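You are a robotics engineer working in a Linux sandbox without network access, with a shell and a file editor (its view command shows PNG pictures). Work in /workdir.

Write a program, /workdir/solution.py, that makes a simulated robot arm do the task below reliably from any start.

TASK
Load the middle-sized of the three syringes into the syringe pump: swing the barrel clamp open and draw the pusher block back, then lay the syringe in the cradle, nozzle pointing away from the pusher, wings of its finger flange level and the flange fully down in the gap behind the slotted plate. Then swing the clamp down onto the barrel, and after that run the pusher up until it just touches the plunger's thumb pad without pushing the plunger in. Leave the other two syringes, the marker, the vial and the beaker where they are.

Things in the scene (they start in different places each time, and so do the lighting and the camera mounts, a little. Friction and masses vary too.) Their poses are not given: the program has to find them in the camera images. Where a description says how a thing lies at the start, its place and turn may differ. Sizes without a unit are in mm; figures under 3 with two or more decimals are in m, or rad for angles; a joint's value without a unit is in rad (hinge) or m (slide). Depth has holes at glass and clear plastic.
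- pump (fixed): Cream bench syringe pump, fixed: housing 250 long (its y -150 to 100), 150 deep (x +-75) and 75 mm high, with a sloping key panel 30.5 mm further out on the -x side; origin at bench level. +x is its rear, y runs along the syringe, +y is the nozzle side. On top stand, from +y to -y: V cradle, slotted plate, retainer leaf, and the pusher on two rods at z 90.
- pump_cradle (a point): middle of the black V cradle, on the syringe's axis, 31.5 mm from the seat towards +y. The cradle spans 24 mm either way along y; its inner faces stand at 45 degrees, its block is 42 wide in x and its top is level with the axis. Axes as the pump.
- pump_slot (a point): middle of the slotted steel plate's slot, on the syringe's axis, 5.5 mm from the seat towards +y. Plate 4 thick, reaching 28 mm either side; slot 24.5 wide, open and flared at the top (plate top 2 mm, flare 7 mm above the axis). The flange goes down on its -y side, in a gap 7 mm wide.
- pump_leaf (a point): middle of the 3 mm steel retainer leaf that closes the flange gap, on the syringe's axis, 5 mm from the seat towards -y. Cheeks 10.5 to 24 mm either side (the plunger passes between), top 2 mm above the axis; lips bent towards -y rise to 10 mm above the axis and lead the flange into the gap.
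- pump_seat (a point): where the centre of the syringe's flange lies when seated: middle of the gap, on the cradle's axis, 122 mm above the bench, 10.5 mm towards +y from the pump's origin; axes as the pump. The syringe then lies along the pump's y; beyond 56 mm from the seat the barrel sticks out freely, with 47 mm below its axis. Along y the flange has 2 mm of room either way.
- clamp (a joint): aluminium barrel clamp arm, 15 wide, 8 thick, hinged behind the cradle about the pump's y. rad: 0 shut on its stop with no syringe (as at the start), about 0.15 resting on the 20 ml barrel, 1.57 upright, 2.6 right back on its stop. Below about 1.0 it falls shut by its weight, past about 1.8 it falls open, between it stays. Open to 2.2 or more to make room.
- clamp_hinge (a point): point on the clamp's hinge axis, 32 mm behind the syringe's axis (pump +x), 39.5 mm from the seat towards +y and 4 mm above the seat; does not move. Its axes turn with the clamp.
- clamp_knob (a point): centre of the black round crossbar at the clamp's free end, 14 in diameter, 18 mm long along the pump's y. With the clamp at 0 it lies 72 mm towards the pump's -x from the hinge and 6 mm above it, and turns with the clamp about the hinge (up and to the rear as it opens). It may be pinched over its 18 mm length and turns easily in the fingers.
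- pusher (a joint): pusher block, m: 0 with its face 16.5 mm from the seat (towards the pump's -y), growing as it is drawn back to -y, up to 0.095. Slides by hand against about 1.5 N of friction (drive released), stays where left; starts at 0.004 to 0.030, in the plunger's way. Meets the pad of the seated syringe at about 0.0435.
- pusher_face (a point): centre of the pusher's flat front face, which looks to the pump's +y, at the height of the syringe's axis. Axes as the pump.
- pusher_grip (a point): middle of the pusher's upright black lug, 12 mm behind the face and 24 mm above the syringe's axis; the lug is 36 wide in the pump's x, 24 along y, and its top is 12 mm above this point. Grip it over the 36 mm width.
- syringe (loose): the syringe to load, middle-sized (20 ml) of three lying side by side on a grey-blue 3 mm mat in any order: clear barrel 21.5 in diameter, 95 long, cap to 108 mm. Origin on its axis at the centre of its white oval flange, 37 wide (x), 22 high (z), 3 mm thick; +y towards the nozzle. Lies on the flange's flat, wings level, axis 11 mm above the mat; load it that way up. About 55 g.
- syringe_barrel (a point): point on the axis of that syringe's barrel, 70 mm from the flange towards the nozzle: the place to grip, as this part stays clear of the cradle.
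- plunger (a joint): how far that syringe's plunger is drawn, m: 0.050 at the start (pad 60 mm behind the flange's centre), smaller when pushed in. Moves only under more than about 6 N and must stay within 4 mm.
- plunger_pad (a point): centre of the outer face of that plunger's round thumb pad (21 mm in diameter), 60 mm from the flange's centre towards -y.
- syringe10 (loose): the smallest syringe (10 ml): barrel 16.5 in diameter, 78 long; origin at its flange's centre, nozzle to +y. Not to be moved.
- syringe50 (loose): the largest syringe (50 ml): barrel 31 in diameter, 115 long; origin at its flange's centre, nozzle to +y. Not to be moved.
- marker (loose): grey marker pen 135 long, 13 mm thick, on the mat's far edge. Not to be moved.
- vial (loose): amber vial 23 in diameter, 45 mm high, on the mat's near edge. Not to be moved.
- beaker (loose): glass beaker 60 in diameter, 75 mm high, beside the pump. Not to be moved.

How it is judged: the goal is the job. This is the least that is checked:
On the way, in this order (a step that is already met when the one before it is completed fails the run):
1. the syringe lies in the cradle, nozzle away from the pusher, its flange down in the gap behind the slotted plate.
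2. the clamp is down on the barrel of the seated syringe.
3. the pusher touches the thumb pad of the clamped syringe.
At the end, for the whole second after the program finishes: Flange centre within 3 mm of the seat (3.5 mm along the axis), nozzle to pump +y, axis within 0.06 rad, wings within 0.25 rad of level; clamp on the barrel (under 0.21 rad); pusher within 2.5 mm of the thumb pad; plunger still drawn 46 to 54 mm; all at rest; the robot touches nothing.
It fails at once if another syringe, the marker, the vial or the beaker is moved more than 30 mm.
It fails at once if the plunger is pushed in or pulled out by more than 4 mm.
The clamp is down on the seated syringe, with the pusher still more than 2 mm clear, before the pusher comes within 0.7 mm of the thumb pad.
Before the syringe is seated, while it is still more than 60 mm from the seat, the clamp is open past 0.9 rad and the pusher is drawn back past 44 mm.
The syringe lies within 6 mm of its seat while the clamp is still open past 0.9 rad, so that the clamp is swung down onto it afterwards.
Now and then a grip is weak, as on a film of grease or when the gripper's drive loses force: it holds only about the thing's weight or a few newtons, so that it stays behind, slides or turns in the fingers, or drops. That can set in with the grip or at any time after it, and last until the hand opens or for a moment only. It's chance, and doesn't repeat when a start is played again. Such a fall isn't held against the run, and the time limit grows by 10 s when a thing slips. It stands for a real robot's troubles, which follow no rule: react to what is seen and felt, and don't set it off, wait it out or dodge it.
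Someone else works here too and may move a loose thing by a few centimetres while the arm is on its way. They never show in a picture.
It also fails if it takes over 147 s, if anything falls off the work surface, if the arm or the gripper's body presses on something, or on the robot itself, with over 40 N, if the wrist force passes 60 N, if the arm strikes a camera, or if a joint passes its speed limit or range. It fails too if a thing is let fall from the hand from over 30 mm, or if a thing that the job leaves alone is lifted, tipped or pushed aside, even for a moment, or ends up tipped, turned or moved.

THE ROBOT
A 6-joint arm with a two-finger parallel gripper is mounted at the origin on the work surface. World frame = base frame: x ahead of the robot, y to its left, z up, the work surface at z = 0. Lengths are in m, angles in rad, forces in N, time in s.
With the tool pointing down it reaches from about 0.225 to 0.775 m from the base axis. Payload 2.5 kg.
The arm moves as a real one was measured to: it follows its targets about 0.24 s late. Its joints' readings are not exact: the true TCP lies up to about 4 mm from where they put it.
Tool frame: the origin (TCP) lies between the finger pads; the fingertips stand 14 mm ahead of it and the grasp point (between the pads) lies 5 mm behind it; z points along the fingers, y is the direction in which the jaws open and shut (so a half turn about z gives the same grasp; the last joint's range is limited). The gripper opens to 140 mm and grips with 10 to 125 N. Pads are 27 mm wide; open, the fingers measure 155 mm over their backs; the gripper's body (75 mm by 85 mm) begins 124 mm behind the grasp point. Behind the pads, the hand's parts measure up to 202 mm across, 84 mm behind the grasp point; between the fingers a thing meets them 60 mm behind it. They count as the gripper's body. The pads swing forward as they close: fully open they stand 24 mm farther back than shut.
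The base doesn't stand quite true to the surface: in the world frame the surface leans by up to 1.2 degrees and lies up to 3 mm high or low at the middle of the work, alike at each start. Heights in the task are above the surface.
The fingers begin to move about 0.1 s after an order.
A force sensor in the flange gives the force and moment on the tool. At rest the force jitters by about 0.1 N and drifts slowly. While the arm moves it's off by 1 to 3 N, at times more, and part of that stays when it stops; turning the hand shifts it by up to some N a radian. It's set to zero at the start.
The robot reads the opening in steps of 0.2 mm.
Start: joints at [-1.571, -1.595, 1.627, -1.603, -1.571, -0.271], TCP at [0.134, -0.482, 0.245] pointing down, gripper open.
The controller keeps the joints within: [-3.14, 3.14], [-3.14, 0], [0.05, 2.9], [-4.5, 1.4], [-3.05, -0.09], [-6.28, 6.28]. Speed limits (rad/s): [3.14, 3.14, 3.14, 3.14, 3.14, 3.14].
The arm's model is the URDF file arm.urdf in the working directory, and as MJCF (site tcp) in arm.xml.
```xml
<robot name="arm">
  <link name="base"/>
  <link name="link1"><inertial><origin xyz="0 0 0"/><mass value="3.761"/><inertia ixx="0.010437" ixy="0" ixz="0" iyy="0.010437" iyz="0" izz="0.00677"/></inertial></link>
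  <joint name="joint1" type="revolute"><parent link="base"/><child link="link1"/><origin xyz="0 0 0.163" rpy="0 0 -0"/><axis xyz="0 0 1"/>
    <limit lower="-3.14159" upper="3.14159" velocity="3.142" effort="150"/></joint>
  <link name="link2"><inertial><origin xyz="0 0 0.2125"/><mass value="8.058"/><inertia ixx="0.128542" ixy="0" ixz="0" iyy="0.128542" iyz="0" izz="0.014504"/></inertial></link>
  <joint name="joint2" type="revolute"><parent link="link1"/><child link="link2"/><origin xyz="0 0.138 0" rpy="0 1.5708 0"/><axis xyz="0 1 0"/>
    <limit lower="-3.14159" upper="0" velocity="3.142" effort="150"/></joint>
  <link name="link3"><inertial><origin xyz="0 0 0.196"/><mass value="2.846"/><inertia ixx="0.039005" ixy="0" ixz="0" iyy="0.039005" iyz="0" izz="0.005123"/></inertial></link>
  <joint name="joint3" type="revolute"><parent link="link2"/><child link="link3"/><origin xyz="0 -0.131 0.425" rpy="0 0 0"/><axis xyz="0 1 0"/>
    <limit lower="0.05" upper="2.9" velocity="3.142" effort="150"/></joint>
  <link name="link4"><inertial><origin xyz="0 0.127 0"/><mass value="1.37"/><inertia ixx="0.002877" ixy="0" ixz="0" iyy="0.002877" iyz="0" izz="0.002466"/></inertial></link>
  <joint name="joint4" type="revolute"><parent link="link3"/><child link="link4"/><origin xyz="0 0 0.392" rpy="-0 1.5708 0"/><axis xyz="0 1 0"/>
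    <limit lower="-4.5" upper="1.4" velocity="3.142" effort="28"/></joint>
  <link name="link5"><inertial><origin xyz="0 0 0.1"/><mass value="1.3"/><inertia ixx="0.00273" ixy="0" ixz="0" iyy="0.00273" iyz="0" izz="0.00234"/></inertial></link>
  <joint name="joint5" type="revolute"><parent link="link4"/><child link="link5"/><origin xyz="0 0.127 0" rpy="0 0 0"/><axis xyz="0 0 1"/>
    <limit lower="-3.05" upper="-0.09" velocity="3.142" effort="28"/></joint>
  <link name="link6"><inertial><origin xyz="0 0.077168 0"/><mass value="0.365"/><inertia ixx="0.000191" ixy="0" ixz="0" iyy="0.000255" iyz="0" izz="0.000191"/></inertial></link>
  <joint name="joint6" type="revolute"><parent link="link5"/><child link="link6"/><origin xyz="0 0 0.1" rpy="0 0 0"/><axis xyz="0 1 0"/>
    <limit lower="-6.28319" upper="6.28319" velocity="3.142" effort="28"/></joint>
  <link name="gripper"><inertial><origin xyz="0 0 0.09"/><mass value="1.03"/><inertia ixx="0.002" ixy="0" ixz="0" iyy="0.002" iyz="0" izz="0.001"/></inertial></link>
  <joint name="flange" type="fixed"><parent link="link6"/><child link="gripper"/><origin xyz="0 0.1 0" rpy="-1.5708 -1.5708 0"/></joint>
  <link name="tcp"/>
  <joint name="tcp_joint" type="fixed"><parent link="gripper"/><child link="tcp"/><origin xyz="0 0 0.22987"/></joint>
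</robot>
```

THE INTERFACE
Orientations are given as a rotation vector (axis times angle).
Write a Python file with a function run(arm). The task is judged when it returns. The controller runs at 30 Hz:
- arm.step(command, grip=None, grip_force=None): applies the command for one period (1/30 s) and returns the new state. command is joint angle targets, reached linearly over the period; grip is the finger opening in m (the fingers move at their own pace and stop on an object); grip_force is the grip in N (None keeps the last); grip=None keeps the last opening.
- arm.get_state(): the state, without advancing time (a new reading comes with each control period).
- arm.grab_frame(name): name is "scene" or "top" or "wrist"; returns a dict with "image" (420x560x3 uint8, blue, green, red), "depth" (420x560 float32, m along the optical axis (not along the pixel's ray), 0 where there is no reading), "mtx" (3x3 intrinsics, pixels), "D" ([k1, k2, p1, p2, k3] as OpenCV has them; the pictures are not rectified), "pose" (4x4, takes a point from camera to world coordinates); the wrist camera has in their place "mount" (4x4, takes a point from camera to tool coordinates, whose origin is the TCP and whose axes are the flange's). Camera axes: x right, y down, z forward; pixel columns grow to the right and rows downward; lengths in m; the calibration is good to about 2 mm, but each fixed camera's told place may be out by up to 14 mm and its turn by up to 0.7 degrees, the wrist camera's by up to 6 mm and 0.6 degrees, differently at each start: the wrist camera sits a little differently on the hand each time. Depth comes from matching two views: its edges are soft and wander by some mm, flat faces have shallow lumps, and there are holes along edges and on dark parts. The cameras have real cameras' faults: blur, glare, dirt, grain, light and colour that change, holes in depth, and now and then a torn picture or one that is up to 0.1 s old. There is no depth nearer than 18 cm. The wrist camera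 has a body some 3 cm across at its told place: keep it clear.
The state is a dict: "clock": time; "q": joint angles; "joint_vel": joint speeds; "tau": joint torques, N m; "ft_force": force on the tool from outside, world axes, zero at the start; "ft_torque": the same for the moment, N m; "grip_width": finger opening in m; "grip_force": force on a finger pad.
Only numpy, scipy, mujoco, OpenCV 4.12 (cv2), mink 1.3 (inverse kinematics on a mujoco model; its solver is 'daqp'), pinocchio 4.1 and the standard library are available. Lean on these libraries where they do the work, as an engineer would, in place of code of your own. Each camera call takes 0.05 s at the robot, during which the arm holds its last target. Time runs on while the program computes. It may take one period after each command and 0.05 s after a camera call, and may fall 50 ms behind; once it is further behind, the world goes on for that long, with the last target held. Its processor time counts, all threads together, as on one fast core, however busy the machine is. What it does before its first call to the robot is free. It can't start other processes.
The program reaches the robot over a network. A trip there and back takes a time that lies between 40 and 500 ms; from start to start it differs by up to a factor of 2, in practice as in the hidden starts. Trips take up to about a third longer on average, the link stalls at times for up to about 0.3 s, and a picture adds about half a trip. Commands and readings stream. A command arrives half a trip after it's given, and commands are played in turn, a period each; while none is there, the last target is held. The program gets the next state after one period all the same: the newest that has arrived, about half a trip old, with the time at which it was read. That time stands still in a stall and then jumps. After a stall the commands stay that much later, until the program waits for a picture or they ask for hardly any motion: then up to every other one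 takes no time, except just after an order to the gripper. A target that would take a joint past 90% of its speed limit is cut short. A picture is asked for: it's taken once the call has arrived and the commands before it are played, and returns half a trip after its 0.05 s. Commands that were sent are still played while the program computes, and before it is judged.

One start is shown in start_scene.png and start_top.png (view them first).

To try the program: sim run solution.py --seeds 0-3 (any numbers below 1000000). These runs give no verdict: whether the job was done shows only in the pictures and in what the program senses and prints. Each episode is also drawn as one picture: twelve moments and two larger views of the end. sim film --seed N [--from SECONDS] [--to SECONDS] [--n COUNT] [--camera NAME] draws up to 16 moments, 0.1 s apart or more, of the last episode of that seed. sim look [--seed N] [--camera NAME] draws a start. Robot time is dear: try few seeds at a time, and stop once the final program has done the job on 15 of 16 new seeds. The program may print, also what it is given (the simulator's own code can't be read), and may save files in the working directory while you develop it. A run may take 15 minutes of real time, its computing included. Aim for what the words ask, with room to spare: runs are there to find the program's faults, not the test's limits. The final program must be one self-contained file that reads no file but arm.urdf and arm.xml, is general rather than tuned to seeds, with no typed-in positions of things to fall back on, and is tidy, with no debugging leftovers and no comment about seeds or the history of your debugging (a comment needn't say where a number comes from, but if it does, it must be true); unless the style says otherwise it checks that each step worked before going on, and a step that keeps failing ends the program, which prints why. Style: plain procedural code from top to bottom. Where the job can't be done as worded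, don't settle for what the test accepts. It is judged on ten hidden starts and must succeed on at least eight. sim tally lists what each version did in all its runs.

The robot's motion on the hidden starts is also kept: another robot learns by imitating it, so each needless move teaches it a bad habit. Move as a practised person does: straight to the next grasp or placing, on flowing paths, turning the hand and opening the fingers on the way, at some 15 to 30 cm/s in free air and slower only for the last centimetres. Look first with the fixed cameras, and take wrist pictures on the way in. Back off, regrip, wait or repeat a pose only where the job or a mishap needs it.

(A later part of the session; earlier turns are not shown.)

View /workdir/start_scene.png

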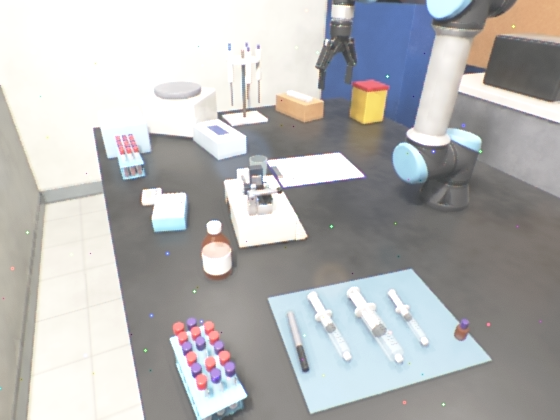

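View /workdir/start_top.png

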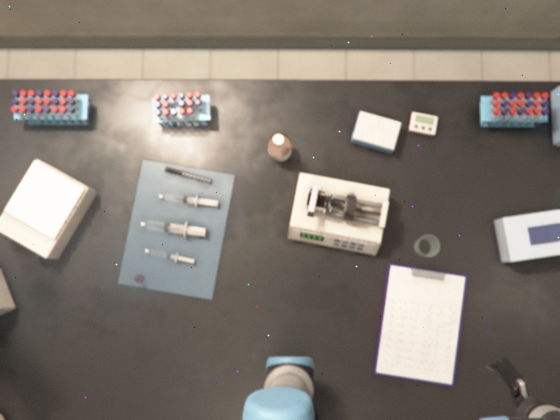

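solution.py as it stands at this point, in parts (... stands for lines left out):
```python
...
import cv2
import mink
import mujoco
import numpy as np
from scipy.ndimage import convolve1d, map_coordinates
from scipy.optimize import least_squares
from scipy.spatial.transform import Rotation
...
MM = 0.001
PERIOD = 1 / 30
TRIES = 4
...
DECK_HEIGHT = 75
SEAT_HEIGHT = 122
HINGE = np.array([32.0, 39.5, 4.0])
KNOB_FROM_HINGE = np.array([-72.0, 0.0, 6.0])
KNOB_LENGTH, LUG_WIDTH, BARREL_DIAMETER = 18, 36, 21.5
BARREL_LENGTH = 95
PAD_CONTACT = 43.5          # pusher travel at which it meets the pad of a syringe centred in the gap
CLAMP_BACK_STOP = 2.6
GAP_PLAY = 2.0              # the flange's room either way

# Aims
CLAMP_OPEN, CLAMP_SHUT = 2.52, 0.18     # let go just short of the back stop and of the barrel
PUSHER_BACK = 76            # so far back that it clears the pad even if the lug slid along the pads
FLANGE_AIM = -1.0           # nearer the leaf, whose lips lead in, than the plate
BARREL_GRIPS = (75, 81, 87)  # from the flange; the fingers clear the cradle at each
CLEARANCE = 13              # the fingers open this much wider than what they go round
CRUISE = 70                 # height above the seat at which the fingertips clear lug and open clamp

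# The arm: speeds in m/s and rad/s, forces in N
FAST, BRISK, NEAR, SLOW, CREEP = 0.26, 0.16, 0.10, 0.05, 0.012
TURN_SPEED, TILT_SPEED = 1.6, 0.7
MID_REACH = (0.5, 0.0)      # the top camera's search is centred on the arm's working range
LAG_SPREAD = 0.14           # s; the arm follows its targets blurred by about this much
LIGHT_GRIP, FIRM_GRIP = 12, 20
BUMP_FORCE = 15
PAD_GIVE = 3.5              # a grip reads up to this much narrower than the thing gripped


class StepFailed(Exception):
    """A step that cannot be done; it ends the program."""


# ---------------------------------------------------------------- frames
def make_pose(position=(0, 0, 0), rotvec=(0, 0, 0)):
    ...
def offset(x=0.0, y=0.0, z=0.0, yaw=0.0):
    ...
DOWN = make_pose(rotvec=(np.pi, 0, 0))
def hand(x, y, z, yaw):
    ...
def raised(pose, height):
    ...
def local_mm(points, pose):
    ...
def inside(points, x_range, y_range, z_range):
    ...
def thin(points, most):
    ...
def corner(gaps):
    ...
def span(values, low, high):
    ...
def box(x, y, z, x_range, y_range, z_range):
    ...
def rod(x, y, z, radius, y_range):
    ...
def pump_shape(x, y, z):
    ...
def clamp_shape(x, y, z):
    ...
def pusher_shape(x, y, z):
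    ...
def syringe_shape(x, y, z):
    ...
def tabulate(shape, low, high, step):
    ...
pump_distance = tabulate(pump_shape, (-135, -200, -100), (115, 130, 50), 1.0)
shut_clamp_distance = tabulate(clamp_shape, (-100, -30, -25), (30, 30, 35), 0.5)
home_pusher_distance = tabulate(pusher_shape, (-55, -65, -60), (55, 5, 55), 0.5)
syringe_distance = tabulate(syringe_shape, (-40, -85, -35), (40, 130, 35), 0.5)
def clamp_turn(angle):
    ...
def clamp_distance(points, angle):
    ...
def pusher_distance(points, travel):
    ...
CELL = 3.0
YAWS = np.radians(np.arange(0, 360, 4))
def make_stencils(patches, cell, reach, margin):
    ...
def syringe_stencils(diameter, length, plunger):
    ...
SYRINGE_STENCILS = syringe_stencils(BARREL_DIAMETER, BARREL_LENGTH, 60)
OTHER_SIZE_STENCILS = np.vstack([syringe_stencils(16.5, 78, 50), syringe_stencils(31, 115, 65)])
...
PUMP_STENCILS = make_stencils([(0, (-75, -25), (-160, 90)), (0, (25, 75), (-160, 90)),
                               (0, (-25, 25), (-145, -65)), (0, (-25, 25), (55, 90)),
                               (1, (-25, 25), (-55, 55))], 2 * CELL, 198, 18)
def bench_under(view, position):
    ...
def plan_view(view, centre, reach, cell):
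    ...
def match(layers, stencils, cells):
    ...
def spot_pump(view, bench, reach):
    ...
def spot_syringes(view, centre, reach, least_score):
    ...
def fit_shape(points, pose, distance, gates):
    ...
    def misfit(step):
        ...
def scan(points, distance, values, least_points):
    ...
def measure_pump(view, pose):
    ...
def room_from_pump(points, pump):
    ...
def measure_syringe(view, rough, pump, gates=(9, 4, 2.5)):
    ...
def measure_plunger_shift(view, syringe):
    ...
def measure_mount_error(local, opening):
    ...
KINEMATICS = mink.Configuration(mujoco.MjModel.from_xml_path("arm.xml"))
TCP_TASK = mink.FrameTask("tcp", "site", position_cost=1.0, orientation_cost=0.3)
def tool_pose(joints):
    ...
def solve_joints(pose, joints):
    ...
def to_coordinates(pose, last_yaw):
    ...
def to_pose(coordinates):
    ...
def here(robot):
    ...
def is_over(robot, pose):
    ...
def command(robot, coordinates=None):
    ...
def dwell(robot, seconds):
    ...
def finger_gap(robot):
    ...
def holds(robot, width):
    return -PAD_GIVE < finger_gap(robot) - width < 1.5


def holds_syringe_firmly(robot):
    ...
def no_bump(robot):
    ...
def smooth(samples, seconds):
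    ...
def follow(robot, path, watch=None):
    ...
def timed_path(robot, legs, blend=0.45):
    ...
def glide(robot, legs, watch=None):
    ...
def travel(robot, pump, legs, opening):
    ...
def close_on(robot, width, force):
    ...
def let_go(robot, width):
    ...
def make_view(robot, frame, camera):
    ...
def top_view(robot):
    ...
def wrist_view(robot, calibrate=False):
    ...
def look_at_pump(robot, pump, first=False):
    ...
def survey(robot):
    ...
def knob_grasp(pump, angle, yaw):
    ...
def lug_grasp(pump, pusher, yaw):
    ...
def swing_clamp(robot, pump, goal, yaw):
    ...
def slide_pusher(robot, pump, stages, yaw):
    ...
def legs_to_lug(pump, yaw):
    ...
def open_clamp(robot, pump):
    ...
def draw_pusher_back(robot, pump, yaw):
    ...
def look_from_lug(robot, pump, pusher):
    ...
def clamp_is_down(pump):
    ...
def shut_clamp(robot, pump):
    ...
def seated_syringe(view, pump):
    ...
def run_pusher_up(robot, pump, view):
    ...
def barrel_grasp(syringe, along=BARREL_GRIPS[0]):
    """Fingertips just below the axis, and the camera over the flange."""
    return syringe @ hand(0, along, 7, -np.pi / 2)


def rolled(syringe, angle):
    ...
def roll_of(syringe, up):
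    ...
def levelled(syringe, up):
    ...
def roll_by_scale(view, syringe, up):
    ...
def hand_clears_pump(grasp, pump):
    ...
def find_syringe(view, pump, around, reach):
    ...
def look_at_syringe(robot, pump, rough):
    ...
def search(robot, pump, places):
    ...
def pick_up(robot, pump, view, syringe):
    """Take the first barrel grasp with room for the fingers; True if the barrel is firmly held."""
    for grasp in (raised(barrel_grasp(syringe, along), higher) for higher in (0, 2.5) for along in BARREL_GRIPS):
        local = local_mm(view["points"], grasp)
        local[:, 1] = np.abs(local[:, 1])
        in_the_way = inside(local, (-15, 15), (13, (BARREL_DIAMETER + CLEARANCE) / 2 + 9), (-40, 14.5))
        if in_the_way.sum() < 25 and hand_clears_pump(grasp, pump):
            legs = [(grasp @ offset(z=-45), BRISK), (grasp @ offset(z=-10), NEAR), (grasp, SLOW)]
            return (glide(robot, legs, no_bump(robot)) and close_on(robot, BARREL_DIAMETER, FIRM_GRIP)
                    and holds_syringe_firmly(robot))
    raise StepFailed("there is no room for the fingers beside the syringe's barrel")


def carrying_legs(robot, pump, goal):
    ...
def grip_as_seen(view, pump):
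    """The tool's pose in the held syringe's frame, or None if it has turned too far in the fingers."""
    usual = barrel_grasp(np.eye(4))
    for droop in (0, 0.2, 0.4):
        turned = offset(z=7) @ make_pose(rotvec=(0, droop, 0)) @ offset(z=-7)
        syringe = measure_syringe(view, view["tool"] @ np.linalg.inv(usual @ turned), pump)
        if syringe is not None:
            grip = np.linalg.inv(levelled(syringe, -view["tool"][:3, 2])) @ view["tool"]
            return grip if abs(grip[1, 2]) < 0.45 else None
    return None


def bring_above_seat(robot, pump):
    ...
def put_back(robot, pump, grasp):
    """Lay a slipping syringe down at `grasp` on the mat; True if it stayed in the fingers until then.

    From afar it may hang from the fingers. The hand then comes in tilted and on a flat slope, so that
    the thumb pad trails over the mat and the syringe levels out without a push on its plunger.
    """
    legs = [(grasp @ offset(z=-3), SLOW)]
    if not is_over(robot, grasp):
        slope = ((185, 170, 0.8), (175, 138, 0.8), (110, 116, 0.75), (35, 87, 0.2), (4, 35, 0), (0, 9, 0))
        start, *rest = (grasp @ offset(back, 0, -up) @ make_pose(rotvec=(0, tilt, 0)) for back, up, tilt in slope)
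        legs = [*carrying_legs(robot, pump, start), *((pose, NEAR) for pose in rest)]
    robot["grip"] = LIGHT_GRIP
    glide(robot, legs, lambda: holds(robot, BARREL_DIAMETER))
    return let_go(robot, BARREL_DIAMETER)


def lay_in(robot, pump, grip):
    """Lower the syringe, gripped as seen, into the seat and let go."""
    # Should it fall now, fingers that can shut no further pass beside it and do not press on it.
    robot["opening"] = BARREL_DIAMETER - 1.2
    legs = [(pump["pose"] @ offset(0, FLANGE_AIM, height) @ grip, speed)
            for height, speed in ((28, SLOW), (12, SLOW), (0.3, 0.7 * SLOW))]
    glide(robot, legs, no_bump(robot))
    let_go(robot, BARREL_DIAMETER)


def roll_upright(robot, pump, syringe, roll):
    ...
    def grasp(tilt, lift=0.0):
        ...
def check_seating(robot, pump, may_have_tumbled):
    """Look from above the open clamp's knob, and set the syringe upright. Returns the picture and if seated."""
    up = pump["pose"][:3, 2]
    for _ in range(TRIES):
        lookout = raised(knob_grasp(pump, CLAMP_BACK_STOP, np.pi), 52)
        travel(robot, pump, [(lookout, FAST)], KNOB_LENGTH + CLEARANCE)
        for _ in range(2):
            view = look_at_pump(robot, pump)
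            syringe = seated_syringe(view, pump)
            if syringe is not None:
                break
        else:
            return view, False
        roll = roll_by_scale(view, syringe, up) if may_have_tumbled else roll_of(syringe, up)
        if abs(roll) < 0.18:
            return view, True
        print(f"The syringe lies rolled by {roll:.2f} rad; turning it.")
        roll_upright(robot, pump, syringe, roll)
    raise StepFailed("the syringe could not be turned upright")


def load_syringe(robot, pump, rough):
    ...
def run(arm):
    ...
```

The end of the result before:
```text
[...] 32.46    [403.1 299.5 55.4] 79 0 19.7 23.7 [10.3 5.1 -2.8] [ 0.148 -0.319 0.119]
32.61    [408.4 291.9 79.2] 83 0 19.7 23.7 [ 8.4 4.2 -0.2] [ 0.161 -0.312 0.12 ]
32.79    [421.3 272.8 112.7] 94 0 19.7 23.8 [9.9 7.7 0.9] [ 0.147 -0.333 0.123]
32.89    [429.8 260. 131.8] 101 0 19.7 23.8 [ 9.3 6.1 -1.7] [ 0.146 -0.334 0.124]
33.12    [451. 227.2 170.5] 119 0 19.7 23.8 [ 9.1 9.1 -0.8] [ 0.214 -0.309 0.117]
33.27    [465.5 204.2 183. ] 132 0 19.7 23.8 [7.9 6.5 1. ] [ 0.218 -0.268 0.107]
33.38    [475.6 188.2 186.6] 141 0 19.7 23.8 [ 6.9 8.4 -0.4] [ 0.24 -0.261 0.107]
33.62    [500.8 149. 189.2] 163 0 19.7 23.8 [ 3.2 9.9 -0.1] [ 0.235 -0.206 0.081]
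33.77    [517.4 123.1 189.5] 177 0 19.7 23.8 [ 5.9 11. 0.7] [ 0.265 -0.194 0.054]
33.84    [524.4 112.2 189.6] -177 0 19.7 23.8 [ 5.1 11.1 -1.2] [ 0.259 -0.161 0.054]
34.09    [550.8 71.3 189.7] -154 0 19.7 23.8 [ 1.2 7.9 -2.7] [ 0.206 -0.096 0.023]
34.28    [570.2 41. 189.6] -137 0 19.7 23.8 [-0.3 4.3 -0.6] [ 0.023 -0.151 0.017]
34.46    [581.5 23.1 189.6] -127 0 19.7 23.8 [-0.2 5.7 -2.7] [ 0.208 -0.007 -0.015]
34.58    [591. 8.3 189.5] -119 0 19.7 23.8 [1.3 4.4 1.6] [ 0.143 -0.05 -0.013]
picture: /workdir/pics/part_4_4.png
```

```bash
cd /workdir; python3 - <<'E'
s=open('solution.py').read()
def rep(a,b,n=1):
    global s
    assert s.count(a)==n,(s.count(a),a); s=s.replace(a,b)
rep("LIGHT_GRIP, FIRM_GRIP = 12, 20","LIGHT_GRIP, FIRM_GRIP = 12, 35")
rep("PAD_GIVE = 3.5              # a grip reads up to this much narrower than the thing gripped\n","")
rep('''    return -PAD_GIVE < finger_gap(robot) - width < 1.5''','''    """Whether the fingers stand at this width, less what the pads give under the grip."""
    return -1.3 - 0.085 * robot["grip"] < finger_gap(robot) - width < 1.5''')
rep('''    robot["grip"] = LIGHT_GRIP
''','')
rep("BARREL_DIAMETER - 1.2","BARREL_DIAMETER - 1.9")
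rep("hand(0, along, 7, -np.pi / 2)","hand(0, along, BARREL_DEPTH, -np.pi / 2)")
rep("offset(z=7) @ make_pose(rotvec=(0, droop, 0)) @ offset(z=-7)","offset(z=BARREL_DEPTH) @ make_pose(rotvec=(0, droop, 0)) @ offset(z=-BARREL_DEPTH)")
rep("CLEARANCE = 13 ","BARREL_DEPTH = 6            # of the axis below the TCP; the fingertips then stay 3 mm above the mat\nCLEARANCE = 13 ")
rep("for higher in (0, 2.5)","for higher in (0, 1.5, 3.5)")
rep("abs(roll) < 0.18","abs(roll) < 0.15")
open('solution.py','w').write(s)
E
sim run dev/trace.py --seeds 20-23; cat -n solution.py | sed -n '1,60p;345,1000p'
```

```text
seed 20: ran (48.65 s, 1.08 s of it while the program computed)
  peaks (forces smoothed over 0.04 s; joint_speed as a share of its limit): {'wrist_N': 12.37, 'joint_speed': 0.56}
  printed:
    tag 253636
    [19.7]   moved (array([-3.,  2.,  4.]), array([-0., -1., -1.]))
    [27.0]   syr/pump [-0.37 -2.05 35.46] [-0.003  0.013 -0.011] clamp 2.597 pusher 76.88 gap 31.33
    [28.8]   grip [-0.4 75.5  6.2] [-0.001  0.     0.01 ]
    [32.1]   syr/pump [ 0.33 -0.41  0.34] [-0.004  0.05  -0.006] clamp 2.6 pusher 76.37 gap 32.46
    [40.5]   syr/pump [-0.09 -0.83  0.38] [0.001 0.038 0.01 ] clamp 0.146 pusher 76.49 gap 32.16
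    [47.0]   syr/pump [ 0.19 -0.26  0.34] [-0.002  0.044  0.001] clamp 0.147 pusher 43.31 gap -0.45
    [47.0] Done: the syringe is seated and clamped, and the pusher touches its pad.
    pics 7
seed 21: ran (56.97 s, 1.15 s of it while the program computed)
  peaks (forces smoothed over 0.04 s; joint_speed as a share of its limit): {'wrist_N': 12.2, 'joint_speed': 0.49}
  printed:
    tag 12826
    [20.8]   moved (array([-6., -6., -2.]), array([-1.,  1., -2.]))
    [24.9] The syringe slipped in the fingers.
    [28.6]   moved (array([-1.,  0.,  0.]), array([ 0., -0.,  0.]))
    [35.6]   syr/pump [ 0.14 -2.05 35.15] [-0.002 -0.013  0.003] clamp 2.602 pusher 76.58 gap 31.03
    [37.3]   grip [ 0.2 75.2  6.1] [-0.003 -0.    -0.004]
    [40.7]   syr/pump [ 0.31 -0.51  0.31] [-0.003  0.014 -0.003] clamp 2.596 pusher 75.73 gap 31.72
    [48.9]   syr/pump [-0.15 -0.92  0.47] [-0.001  0.048 -0.003] clamp 0.149 pusher 76.42 gap 31.99
    [55.4]   syr/pump [-0.14  0.05  0.4 ] [-0.004  0.043  0.01 ] clamp 0.146 pusher 43.14 gap -0.32
    [55.4] Done: the syringe is seated and clamped, and the pusher touches its pad.
    pics 9
seed 22: ran (52.12 s, 1.38 s of it while the program computed)
  peaks (forces smoothed over 0.04 s; joint_speed as a share of its limit): {'wrist_N': 7.01, 'joint_speed': 0.62}
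  printed:
    tag 69389
    [18.9]   moved (array([ 6.,  6., -0.]), array([-0., -0.,  3.]))
    [22.7] The syringe slipped in the fingers.
    [25.9]   moved (array([ 1.,  0., -0.]), array([-0., -0.,  1.]))
    [32.3]   syr/pump [ 0.48 -1.57 36.09] [ 0.005 -0.    -0.009] clamp 2.597 pusher 76.38 gap 31.31
    [34.1]   grip [-0.3 75.3  6.2] [-0.003  0.     0.005]
    [37.1]   syr/pump [ 0.26 -0.82  0.28] [-0.002  0.056 -0.004] clamp 2.598 pusher 76.19 gap 31.87
    [44.7]   syr/pump [ 0.23 -0.98  0.4 ] [-0.001  0.078  0.005] clamp 0.146 pusher 76.12 gap 31.64
    [50.6]   syr/pump [ 0.   -0.14  0.42] [-0.001  0.031  0.005] clamp 0.148 pusher 43.19 gap -0.44
    [50.6] Done: the syringe is seated and clamped, and the pusher touches its pad.
    pics 9
seed 23: ran (45.33 s, 1.07 s of it while the program computed)
  peaks (forces smoothed over 0.04 s; joint_speed as a share of its limit): {'wrist_N': 19.58, 'joint_speed': 0.49}
  printed:
    tag 197879
    [18.9]   moved (array([-1., -4., -0.]), array([-0.,  1.,  3.]))
    [24.8]   syr/pump [-0.26 -2.7  35.78] [-0.009  0.    -0.01 ] clamp 2.601 pusher 76.05 gap 29.85
    [26.5]   grip [-0.3 75.7  6.5] [-0.     0.     0.007]
    [29.7]   syr/pump [ 0.52 -0.82  0.21] [-0.002  0.007 -0.004] clamp 2.6 pusher 75.62 gap 31.29
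    [37.7]   syr/pump [-0.12 -0.86  0.48] [-0.002  0.017  0.008] clamp 0.148 pusher 76.02 gap 31.66
    [43.8]   syr/pump [0.02 0.22 0.28] [-0.     0.     0.006] clamp 0.145 pusher 43.07 gap -0.22
    [43.8] Done: the syringe is seated and clamped, and the pusher touches its pad.
    pics 7
seed 20 drawn, picture: /workdir/pics/film_47_20.png
seed 21 drawn, picture: /workdir/pics/film_47_21.png
seed 22 drawn, picture: /workdir/pics/film_47_22.png
seed 23 drawn, picture: /workdir/pics/film_47_23.png
4 run
     1	"""Load the 20 ml syringe into the syringe pump.
     2	
     3	The top camera gives rough poses. Each grasp and the placing are then aimed from a wrist depth
     4	picture taken on the way in, by fitting the parts' shapes to it; that picture also checks the
     5	step before. Poses are 4x4 matrices in m. Shapes, offsets and finger openings are in mm.
     6	The pump's frame has its origin at the seat.
     7	"""
     8	import cv2
     9	import mink
    10	import mujoco
    11	import numpy as np
    12	from scipy.ndimage import convolve1d, map_coordinates
    13	from scipy.optimize import least_squares
    14	from scipy.spatial.transform import Rotation
    15	
    16	cv2.setNumThreads(1)
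    17	
    18	MM = 0.001
    19	PERIOD = 1 / 30
    20	TRIES = 4
    21	
    22	# The pump and the syringe
    23	DECK_HEIGHT = 75
    24	SEAT_HEIGHT = 122
    25	HINGE = np.array([32.0, 39.5, 4.0])
    26	KNOB_FROM_HINGE = np.array([-72.0, 0.0, 6.0])
    27	KNOB_LENGTH, LUG_WIDTH, BARREL_DIAMETER = 18, 36, 21.5
    28	BARREL_LENGTH = 95
    29	PAD_CONTACT = 43.5          # pusher travel at which it meets the pad of a syringe centred in the gap
    30	CLAMP_BACK_STOP = 2.6
    31	GAP_PLAY = 2.0              # the flange's room either way
    32	
    33	# Aims
    34	CLAMP_OPEN, CLAMP_SHUT = 2.52, 0.18     # let go just short of the back stop and of the barrel
    35	PUSHER_BACK = 76            # so far back that it clears the pad even if the lug slid along the pads
    36	FLANGE_AIM = -1.0           # nearer the leaf, whose lips lead in, than the plate
    37	BARREL_GRIPS = (75, 81, 87)  # from the flange; the fingers clear the cradle at each
    38	BARREL_DEPTH = 6            # of the axis below the TCP; the fingertips then stay 3 mm above the mat
    39	CLEARANCE = 13              # the fingers open this much wider than what they go round
    40	CRUISE = 70                 # height above the seat at which the fingertips clear lug and open clamp
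    41	
    42	# The arm: speeds in m/s and rad/s, forces in N
    43	FAST, BRISK, NEAR, SLOW, CREEP = 0.26, 0.16, 0.10, 0.05, 0.012
    44	TURN_SPEED, TILT_SPEED = 1.6, 0.7
    45	MID_REACH = (0.5, 0.0)      # the top camera's search is centred on the arm's working range
    46	LAG_SPREAD = 0.14           # s; the arm follows its targets blurred by about this much
    47	LIGHT_GRIP, FIRM_GRIP = 12, 35
    48	BUMP_FORCE = 15
    49	
    50	
    51	class StepFailed(Exception):
    52	    """A step that cannot be done; it ends the program."""
    53	
    54	
    55	# ---------------------------------------------------------------- frames
    56	
    57	def make_pose(position=(0, 0, 0), rotvec=(0, 0, 0)):
    58	    pose = np.eye(4)
    59	    pose[:3, :3] = Rotation.from_rotvec(rotvec).as_matrix()
    60	    pose[:3, 3] = position
   345	        room = np.minimum(room, clamp_distance(local, pump["clamp"]) - 0.8)
   346	    if pump["pusher"] is not None:
   347	        room = np.minimum(room, pusher_distance(local, pump["pusher"]) - 0.3)
   348	    return room
   349	
   350	
   351	def measure_syringe(view, rough, pump, gates=(9, 4, 2.5)):
   352	    """From a rough pose: the syringe's pose, or None unless plunger and flange fit the 20 ml size."""
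   353	    margin = gates[0]
   354	    near = inside(local_mm(view["points"], rough), (-20 - margin, 20 + margin), (-80, 125), (2 - margin, 30))
   355	    points = view["points"][near]
   356	    points = points[room_from_pump(points, pump) > 1.2]
   357	    if len(points) < 150:
   358	        return None
   359	    on_bench = local_mm(rough[:3, 3], pump["pose"])[2] < 30 - SEAT_HEIGHT
   360	    for roll in (0,) if on_bench else (0, 0.8, -0.8, 1.6):
   361	        pose = fit_shape(points, rough @ make_pose(rotvec=(0, roll, 0)), syringe_distance, gates)
   362	        local = local_mm(points[(points - pose[:3, 3]) @ rough[:3, 2] > -3 * MM], pose)
   363	        fits = np.abs(syringe_distance(local)) < 1.5
   364	        radius = np.hypot(local[:, 0], local[:, 2])
   365	        plunger = (radius < 13) & (span(local[:, 1], -58, -5) < 0)
   366	        flange = (span(radius, 9.5, 27) < 0) & (np.abs(local[:, 1]) < 2.5)
   367	        wings = flange & (radius > 15.5)
   368	        if (fits[plunger].sum() > max(120, 0.75 * plunger.sum()) and fits[flange].sum() > 0.7 * flange.sum()
   369	                and fits[wings].sum() > max(3, 0.08 * flange.sum())):
   370	            return pose
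   371	    return None
   372	
   373	
   374	def measure_plunger_shift(view, syringe):
   375	    """How far the thumb pad is nearer the flange than at the start; 0 if within the measuring error."""
   376	    local = local_mm(view["points"], syringe)
   377	    local = local[inside(local, (-12, 12), (-68, -48), (-3, 13))]
   378	    off_ribs = (np.abs(local[:, [0, 2]]).min(axis=1) > 2.5) | (np.hypot(local[:, 0], local[:, 2]) > 9.3)
   379	    shift = scan(local[off_ribs], lambda p, by: rod(*p.T, 10.5, (by - 60, by - 57)), np.arange(-7, 7, 0.1), 10)
   380	    return shift if shift is not None and abs(shift) > 1.2 else 0.0
   381	
   382	
   383	def measure_mount_error(local, opening):
   384	    """From points in the tool's frame: how far the fingers appear from their true place, or None.
   385	
   386	    Of each pad the camera sees a narrow side, 7.5 mm thick; depth loses it short of the tip.
   387	    """
   388	    side, last_seen = 13.1, 9.3
   389	    local = local[inside(local, (side - 9, side + 9), (-opening / 2 - 16, opening / 2 + 16), (-20, 22))]
   390	    if len(local) < 100:
   391	        return None
   392	    x = np.median(local[:, 0])
   393	    local = local[np.abs(local[:, 0] - x) < 1.5]
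   394	    y = scan(local, lambda p, mid: 2 * np.maximum(span(np.abs(p[:, 1] - mid) - opening / 2, 0.5, 7), 0),
   395	             np.arange(-10, 10, 0.1), 80)
   396	    return None if y is None else np.array([x - side, y, np.percentile(local[:, 2], 97) - last_seen])
   397	
   398	
   399	# ---------------------------------------------------------------- the arm
   400	
   401	KINEMATICS = mink.Configuration(mujoco.MjModel.from_xml_path("arm.xml"))
   402	TCP_TASK = mink.FrameTask("tcp", "site", position_cost=1.0, orientation_cost=0.3)
   403	
   404	
   405	def tool_pose(joints):
   406	    KINEMATICS.update(np.array(joints))
   407	    return KINEMATICS.get_transform_frame_to_world("tcp", "site").as_matrix()
   408	
   409	
   410	def solve_joints(pose, joints):
   411	    KINEMATICS.update(np.array(joints))
   412	    TCP_TASK.set_target(mink.SE3.from_matrix(pose))
   413	    for _ in range(10):
   414	        step = mink.solve_ik(KINEMATICS, [TCP_TASK], 1.0, "daqp", damping=1e-6)
   415	        KINEMATICS.integrate_inplace(step, 1.0)
   416	        if np.abs(step).max() < 1e-4:
   417	            return KINEMATICS.q.copy()
   418	    raise StepFailed(f"the point {pose[:3, 3].round(3)} is out of reach")
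   419	
   420	
   421	def to_coordinates(pose, last_yaw):
   422	    """A tool pose as position, tilt and yaw: the nearest yaw that the last joint can reach."""
   423	    tilt = Rotation.align_vectors([pose[:3, 2]], [[0, 0, -1]])[0]
   424	    heading = tilt.inv().apply(pose[:3, 0])
   425	    yaws = np.arctan2(heading[1], heading[0]) + 2 * np.pi * np.arange(-1, 2)
   426	    yaws = yaws[np.abs(yaws) < 5.45]
   427	    return np.r_[pose[:3, 3], tilt.as_rotvec()[:2], yaws[np.abs(yaws - last_yaw).argmin()]]
   428	
   429	
   430	def to_pose(coordinates):
   431	    return make_pose(coordinates[:3], (*coordinates[3:5], 0)) @ offset(yaw=coordinates[5]) @ DOWN
   432	
   433	
   434	def here(robot):
   435	    return to_pose(robot["at"])
   436	
   437	
   438	def is_over(robot, pose):
   439	    """Whether the hand is close above or below `pose`."""
   440	    x, y, z = (robot["at"][:3] - pose[:3, 3]) / MM
   441	    return np.hypot(x, y) < 30 and abs(z) < 100
   442	
   443	
   444	def command(robot, coordinates=None):
   445	    """One control period, towards new coordinates or holding the last."""
   446	    if coordinates is not None:
   447	        robot["joints"] = solve_joints(to_pose(coordinates), robot["joints"])
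   448	        robot["at"] = coordinates
   449	    robot["state"] = robot["arm"].step(robot["joints"], robot["opening"] * MM, robot["grip"])
   450	    if robot["opening"] == 0 and holds(robot, BARREL_DIAMETER):
   451	        robot["last_holding"] = robot["state"]["q"]
   452	
   453	
   454	def dwell(robot, seconds):
   455	    for _ in range(round(seconds / PERIOD)):
   456	        command(robot)
   457	
   458	
   459	def finger_gap(robot):
   460	    return robot["state"]["grip_width"] / MM
   461	
   462	
   463	def holds(robot, width):
   464	    """Whether the fingers stand at this width, less what the pads give under the grip."""
   465	    return -1.3 - 0.085 * robot["grip"] < finger_gap(robot) - width < 1.5
   466	
   467	
   468	def holds_syringe_firmly(robot):
   469	    return holds(robot, BARREL_DIAMETER) and robot["state"]["grip_force"] > 0.4 * FIRM_GRIP
   470	
   471	
   472	def no_bump(robot):
   473	    """A watch, begun at rest, that ends when the hand presses on something."""
   474	    at_rest = robot["state"]["ft_force"]
   475	    return lambda: np.linalg.norm(robot["state"]["ft_force"] - at_rest) < BUMP_FORCE
   476	
   477	
   478	def smooth(samples, seconds):
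   479	    """Round off a timed path's corners, start and end."""
   480	    window = np.hanning(2 * round(seconds / PERIOD / 2) + 3)[1:-1]
   481	    half = len(window) // 2
   482	    padded = np.concatenate([[samples[0]] * half, samples, [samples[-1]] * half])
   483	    return convolve1d(padded, window / window.sum(), axis=0, mode="nearest")
   484	
   485	
   486	def follow(robot, path, watch=None):
   487	    """Play a timed path of coordinates. If `watch()` stops being true, brake and return False."""
   488	    progress, pace = 0.0, 1.0
   489	    while progress < len(path) - 1 and pace > 0:
   490	        progress = min(progress + pace, len(path) - 1)
   491	        command(robot, np.array([np.interp(progress, np.arange(len(path)), column) for column in path.T]))
   492	        if pace < 1 or not (watch is None or watch()):
   493	            pace -= 0.15
   494	    return pace == 1
   495	
   496	
   497	def timed_path(robot, legs, blend=0.45):
   498	    """One flowing path through `legs`, each a tool pose and the speed at which to go there."""
   499	    stops, times = [robot["at"]], [0.0]
   500	    for pose, speed in legs:
   501	        stops.append(to_coordinates(pose, stops[-1][5]))
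   502	        change = stops[-1] - stops[-2]
   503	        times.append(times[-1] + max(np.linalg.norm(change[:3]) / speed, np.linalg.norm(change[3:5]) / TILT_SPEED,
   504	                                     abs(change[5]) / TURN_SPEED, 1e-3))
   505	    ticks = np.linspace(0, times[-1], int(times[-1] / PERIOD) + 2)
   506	    return smooth(np.array([np.interp(ticks, times, column) for column in np.transpose(stops)]).T, blend)
   507	
   508	
   509	def glide(robot, legs, watch=None):
   510	    return follow(robot, timed_path(robot, legs), watch)
   511	
   512	
   513	def travel(robot, pump, legs, opening):
   514	    """Lift the empty fingers straight up, set their opening once they are clear, and go on along `legs`."""
< truncated lines 288-505 >
...           view = look_from_lug(robot, pump, goal + 10)
   733	    raise StepFailed("the pusher is not seen to touch the pad of the seated syringe")
   734	
   735	
   736	# ---------------------------------------------------------------- the syringe
   737	
   738	def barrel_grasp(syringe, along=BARREL_GRIPS[0]):
   739	    """Fingertips just below the axis, and the camera over the flange."""
   740	    return syringe @ hand(0, along, BARREL_DEPTH, -np.pi / 2)
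   741	
   742	
   743	def rolled(syringe, angle):
   744	    return syringe @ make_pose(rotvec=(0, angle, 0))
   745	
   746	
   747	def roll_of(syringe, up):
   748	    return np.arctan2(-syringe[:3, 0] @ up, syringe[:3, 2] @ up)
   749	
   750	
   751	def levelled(syringe, up):
   752	    """The pose turned about the syringe's axis to set the wings square to `up`."""
   753	    return rolled(syringe, -roll_of(syringe, up))
   754	
   755	
   756	def roll_by_scale(view, syringe, up):
   757	    """The syringe's roll, telling upright from upside down by the scale, whose lines are 6 mm apart."""
   758	    roll = (roll_of(syringe, up) + np.pi / 2) % np.pi - np.pi / 2
   759	    local = local_mm(view["points"], levelled(syringe, up))
   760	    local = local[inside(local, (-13, 13), (15, 81), (0, 13))]
   761	    x, y, z = local[span(np.hypot(local[:, 0], local[:, 2]), 9, 12.5) < 0].T
   762	    scale_shows = abs(np.exp(2j * np.pi * y / 6).sum()) > 20
   763	    if scale_shows and np.cos(np.arctan2(x.mean(), z.mean()) - roll) > 0:
   764	        return roll
   765	    return roll - np.copysign(np.pi, roll)
   766	
   767	
   768	def hand_clears_pump(grasp, pump):
   769	    """Whether the hand, opened for the barrel, fits at `grasp`; it widens behind the pads."""
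   770	    x, share, z = np.meshgrid([-13.5, 0, 13.5], [-1, -0.75, -0.5, 0.5, 0.75, 1], np.arange(13.5, -150, -8))
   771	    half_width = (BARREL_DIAMETER + CLEARANCE) / 2 + 7.5 + np.clip(-0.55 * (z + 10), 0, 45)
   772	    outline = np.stack([x * np.where(z < -115, 3, 1), share * half_width, z], axis=-1).reshape(-1, 3)
   773	    return room_from_pump(outline * MM @ grasp[:3, :3].T + grasp[:3, 3], pump).min() > 0.8
   774	
   775	
   776	def find_syringe(view, pump, around, reach):
   777	    """The syringe's levelled pose near the point `around`: on the bench, on or against the pump, or None."""
   778	    bench = bench_under(view, around)
   779	    for height in (12, SEAT_HEIGHT + 6, DECK_HEIGHT + 11, 48, 105):
   780	        for _, rough in spot_syringes(view, bench @ offset(z=height), reach, 0.22)[:3]:
   781	            syringe = measure_syringe(view, rough, pump)
   782	            if syringe is not None:
   783	                return levelled(syringe, pump["pose"][:3, 2])
   784	    return None
   785	
   786	
   787	def look_at_syringe(robot, pump, rough):
   788	    """Go above the syringe's rough pose and look. Returns the picture, and the pose or None."""
   789	    hover = raised(barrel_grasp(rough), 70)
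   790	    cruise = pump["pose"][2, 3] + CRUISE * MM
   791	    if inside(local_mm(hover[None, :3, 3], pump["pose"]), (-140, 140), (-200, 115), (-200, 200))[0]:
   792	        hover[2, 3] = max(hover[2, 3], cruise)
   793	    over = hover.copy()
   794	    over[:3, 3] += 0.3 * (robot["at"][:3] - hover[:3, 3])
   795	    over[2, 3] = max(hover[2, 3], cruise)
   796	    if is_over(robot, hover):
   797	        robot["opening"] = BARREL_DIAMETER + CLEARANCE
   798	        glide(robot, [(raised(here(robot), max(hover[2, 3] - robot["at"][2], 0) / MM), BRISK), (hover, BRISK)])
   799	    else:
   800	        travel(robot, pump, [(over, FAST), (hover, BRISK)], BARREL_DIAMETER + CLEARANCE)
   801	    for _ in range(2):
   802	        view = wrist_view(robot, calibrate=True)
   803	        syringe = find_syringe(view, pump, rough[:3, 3], 170)
   804	        if syringe is not None:
   805	            break
   806	    return view, syringe
   807	
   808	
   809	def search(robot, pump, places):
   810	    """Look down on each of `places` from high up, with both cameras. Returns the syringe's rough pose."""
   811	    for place in places:
   812	        lookout = offset(yaw=robot["at"][5]) @ DOWN
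   813	        lookout[:3, 3] = (*place[:2], pump["pose"][2, 3] + 0.19) - 0.085 * lookout[:3, 0]
   814	        travel(robot, pump, [(lookout, FAST)], BARREL_DIAMETER + CLEARANCE)
   815	        syringe = find_syringe(wrist_view(robot), pump, place, 330)
   816	        if syringe is not None:
   817	            return syringe
   818	        view = top_view(robot)
   819	        for _, rough in spot_syringes(view, bench_under(view, MID_REACH) @ offset(z=12), 600, 0.5):
   820	            return rough
   821	    raise StepFailed("the syringe is nowhere to be seen")
   822	
   823	
   824	def pick_up(robot, pump, view, syringe):
   825	    """Take the first barrel grasp with room for the fingers; True if the barrel is firmly held."""
   826	    for grasp in (raised(barrel_grasp(syringe, along), higher) for higher in (0, 1.5, 3.5) for along in BARREL_GRIPS):
   827	        local = local_mm(view["points"], grasp)
   828	        local[:, 1] = np.abs(local[:, 1])
   829	        in_the_way = inside(local, (-15, 15), (13, (BARREL_DIAMETER + CLEARANCE) / 2 + 9), (-40, 14.5))
   830	        if in_the_way.sum() < 25 and hand_clears_pump(grasp, pump):
   831	            legs = [(grasp @ offset(z=-45), BRISK), (grasp @ offset(z=-10), NEAR), (grasp, SLOW)]
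   832	            return (glide(robot, legs, no_bump(robot)) and close_on(robot, BARREL_DIAMETER, FIRM_GRIP)
   833	                    and holds_syringe_firmly(robot))
   834	    raise StepFailed("there is no room for the fingers beside the syringe's barrel")
   835	
   836	
   837	def carrying_legs(robot, pump, goal):
   838	    """Up to the height of `goal` and over to it, the plunger sweeping round by the pump's front."""
   839	    pointing = [pump["pose"][:3, :3].T @ pose[:3, 0] for pose in (here(robot), goal)]
   840	    before, after = ((np.arctan2(y, x) - 0.5) % (2 * np.pi) for x, y, _ in pointing)
   841	    start = robot["at"]
   842	    way = to_coordinates(goal, start[5] + after - before) - start
   843	    early, late = (to_pose(start + way * [share, share, 1, share, share, share]) for share in (0.25, 0.65))
   844	    return [(raised(here(robot), np.clip(way[2] / MM, 0, 50)), BRISK), (early, FAST), (late, FAST), (goal, FAST)]
   845	
   846	
   847	def grip_as_seen(view, pump):
   848	    """The tool's pose in the held syringe's frame, or None if it has turned too far in the fingers."""
   849	    usual = barrel_grasp(np.eye(4))
   850	    for droop in (0, 0.2, 0.4):
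   851	        turned = offset(z=BARREL_DEPTH) @ make_pose(rotvec=(0, droop, 0)) @ offset(z=-BARREL_DEPTH)
   852	        syringe = measure_syringe(view, view["tool"] @ np.linalg.inv(usual @ turned), pump)
   853	        if syringe is not None:
   854	            grip = np.linalg.inv(levelled(syringe, -view["tool"][:3, 2])) @ view["tool"]
   855	            return grip if abs(grip[1, 2]) < 0.45 else None
   856	    return None
   857	
   858	
   859	def bring_above_seat(robot, pump):
   860	    """Carry the syringe to the pump. Returns the grip as seen there, or None after a slip."""
   861	    arrive = barrel_grasp(pump["pose"] @ offset(0, 28, 62))
   862	    hover = barrel_grasp(pump["pose"] @ offset(0, FLANGE_AIM, 36))
   863	    for _ in range(TRIES):
   864	        legs = [*carrying_legs(robot, pump, arrive), (hover, NEAR)]
   865	        arrived = glide(robot, legs, lambda: holds_syringe_firmly(robot))
   866	        if not holds(robot, BARREL_DIAMETER):
   867	            return None
   868	        grip = grip_as_seen(look_at_pump(robot, pump) if arrived else wrist_view(robot), pump)
   869	        if grip is None and arrived and holds(robot, BARREL_DIAMETER):
   870	            grip = grip_as_seen(look_at_pump(robot, pump), pump)
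   871	        if grip is None or not holds(robot, BARREL_DIAMETER):
   872	            return None
   873	        if arrived:
   874	            return grip if hand_clears_pump(pump["pose"] @ offset(y=FLANGE_AIM) @ grip, pump) else None
   875	        if not holds_syringe_firmly(robot):
   876	            return None
   877	    return None
   878	
   879	
   880	def put_back(robot, pump, grasp):
   881	    """Lay a slipping syringe down at `grasp` on the mat; True if it stayed in the fingers until then.
   882	
   883	    From afar it may hang from the fingers. The hand then comes in tilted and on a flat slope, so that
   884	    the thumb pad trails over the mat and the syringe levels out without a push on its plunger.
   885	    """
   886	    legs = [(grasp @ offset(z=-3), SLOW)]
   887	    if not is_over(robot, grasp):
   888	        slope = ((185, 170, 0.8), (175, 138, 0.8), (110, 116, 0.75), (35, 87, 0.2), (4, 35, 0), (0, 9, 0))
   889	        start, *rest = (grasp @ offset(back, 0, -up) @ make_pose(rotvec=(0, tilt, 0)) for back, up, tilt in slope)
   890	        legs = [*carrying_legs(robot, pump, start), *((pose, NEAR) for pose in rest)]
   891	    glide(robot, legs, lambda: holds(robot, BARREL_DIAMETER))
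   892	    return let_go(robot, BARREL_DIAMETER)
   893	
   894	
   895	def lay_in(robot, pump, grip):
   896	    """Lower the syringe, gripped as seen, into the seat and let go."""
   897	    # Should it fall now, fingers that can shut no further pass beside it and do not press on it.
   898	    robot["opening"] = BARREL_DIAMETER - 1.9
   899	    legs = [(pump["pose"] @ offset(0, FLANGE_AIM, height) @ grip, speed)
   900	            for height, speed in ((28, SLOW), (12, SLOW), (0.3, 0.7 * SLOW))]
   901	    glide(robot, legs, no_bump(robot))
   902	    let_go(robot, BARREL_DIAMETER)
   903	
   904	
   905	def roll_upright(robot, pump, syringe, roll):
   906	    """Turn the seated syringe back by `roll`, in as many grips as it takes, leaning to the pump's front."""
   907	    def grasp(tilt, lift=0.0):
   908	        return barrel_grasp(rolled(levelled(syringe, pump["pose"][:3, 2]) @ offset(z=lift), tilt))
   909	
   910	    grips = int(np.ceil(abs(roll) / 1.3))
   911	    turn = -roll / grips
   912	    tilts = min(0.25 - abs(turn) / 2, 0) + np.linspace(-turn / 2, turn / 2, 7)
   913	    travel(robot, pump, [(grasp(0, CRUISE), FAST), (grasp(tilts[0]) @ offset(z=-55), BRISK)],
   914	           BARREL_DIAMETER + CLEARANCE)
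   915	    for _ in range(grips):
   916	        glide(robot, [(grasp(tilts[0]), SLOW)])
   917	        if close_on(robot, BARREL_DIAMETER, FIRM_GRIP):
   918	            glide(robot, [*((grasp(tilt, 1.5), SLOW) for tilt in tilts[1:-1]), (grasp(tilts[-1]), SLOW)])
   919	        let_go(robot, BARREL_DIAMETER)
   920	    glide(robot, [(here(robot) @ offset(z=-55), NEAR)])
   921	
   922	
   923	def check_seating(robot, pump, may_have_tumbled):
   924	    """Look from above the open clamp's knob, and set the syringe upright. Returns the picture and if seated."""
   925	    up = pump["pose"][:3, 2]
   926	    for _ in range(TRIES):
   927	        lookout = raised(knob_grasp(pump, CLAMP_BACK_STOP, np.pi), 52)
   928	        travel(robot, pump, [(lookout, FAST)], KNOB_LENGTH + CLEARANCE)
   929	        for _ in range(2):
   930	            view = look_at_pump(robot, pump)
   931	            syringe = seated_syringe(view, pump)
   932	            if syringe is not None:
   933	                break
   934	        else:
   935	            return view, False
   936	        roll = roll_by_scale(view, syringe, up) if may_have_tumbled else roll_of(syringe, up)
   937	        if abs(roll) < 0.15:
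   938	            return view, True
   939	        print(f"The syringe lies rolled by {roll:.2f} rad; turning it.")
   940	        roll_upright(robot, pump, syringe, roll)
   941	    raise StepFailed("the syringe could not be turned upright")
   942	
   943	
   944	def load_syringe(robot, pump, rough):
   945	    """Get the syringe into its seat, from wherever it lies or falls. Ends above the open clamp's knob."""
   946	    other_places = [pump["pose"][:3, 3], rough[:3, 3]]
   947	    mat_grasp = None
   948	    for attempt in range(TRIES + 1):
   949	        view, syringe = look_at_syringe(robot, pump, rough)
   950	        if syringe is None:
   951	            print("The syringe is not where it was expected; searching.")
   952	            rough = search(robot, pump, [rough[:3, 3], *other_places])
   953	            continue
   954	        rough = syringe
   955	        if not pick_up(robot, pump, view, syringe):
   956	            print("No firm grip on the barrel; trying again.")
   957	            let_go(robot, BARREL_DIAMETER)
   958	            continue
   959	        grasp = here(robot)
   960	        if mat_grasp is None:
   961	            mat_grasp, mat_pose = grasp, syringe
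   962	
   963	        grip = bring_above_seat(robot, pump)
   964	        if grip is None:
   965	            print("The syringe slipped in the fingers.")
   966	            if holds(robot, BARREL_DIAMETER) and put_back(robot, pump, mat_grasp):
   967	                rough = mat_pose
   968	            elif not is_over(robot, grasp):
   969	                fell_at = tool_pose(robot["last_holding"])[:3, 3]
   970	                rough = search(robot, pump, [fell_at, *other_places])
   971	            continue
   972	        if (pump["clamp"] or CLAMP_BACK_STOP) < 2.2 or (pump["pusher"] or PUSHER_BACK) < PAD_CONTACT + 5:
   973	            put_back(robot, pump, mat_grasp)
   974	            raise StepFailed("the clamp or the pusher is in the syringe's way again")
   975	
   976	        lay_in(robot, pump, grip)
   977	        view, seated = check_seating(robot, pump, may_have_tumbled=attempt > 0)
   978	        if seated:
   979	            return
   980	        print("The syringe is not down in its seat; taking it again.")
   981	        rough = find_syringe(view, pump, pump["pose"][:3, 3], 250)
   982	        if rough is None:
   983	            rough = search(robot, pump, other_places)
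   984	    raise StepFailed("the syringe could not be laid in its seat")
   985	
   986	
   987	# ---------------------------------------------------------------- the job
   988	
   989	def run(arm):
   990	    state = arm.get_state()
   991	    robot = {"arm": arm, "state": state, "joints": state["q"], "at": to_coordinates(tool_pose(state["q"]), 0),
   992	             "opening": KNOB_LENGTH + CLEARANCE, "grip": FIRM_GRIP, "rays": {}, "mount_errors": []}
   993	    try:
   994	        rough_pump, syringe = survey(robot)
   995	        pump = {"pose": rough_pump, "clamp": None, "pusher": None}
   996	        follow(robot, timed_path(robot, [(rough_pump @ hand(-44, 36, 80, 0), FAST)], blend=0.8))
   997	        look_at_pump(robot, pump, first=True)
   998	        # The pump, now seen from close by, shows how far out the top camera is.
   999	        syringe = make_pose(pump["pose"][:3, 3] - rough_pump[:3, 3]) @ syringe
  1000
```

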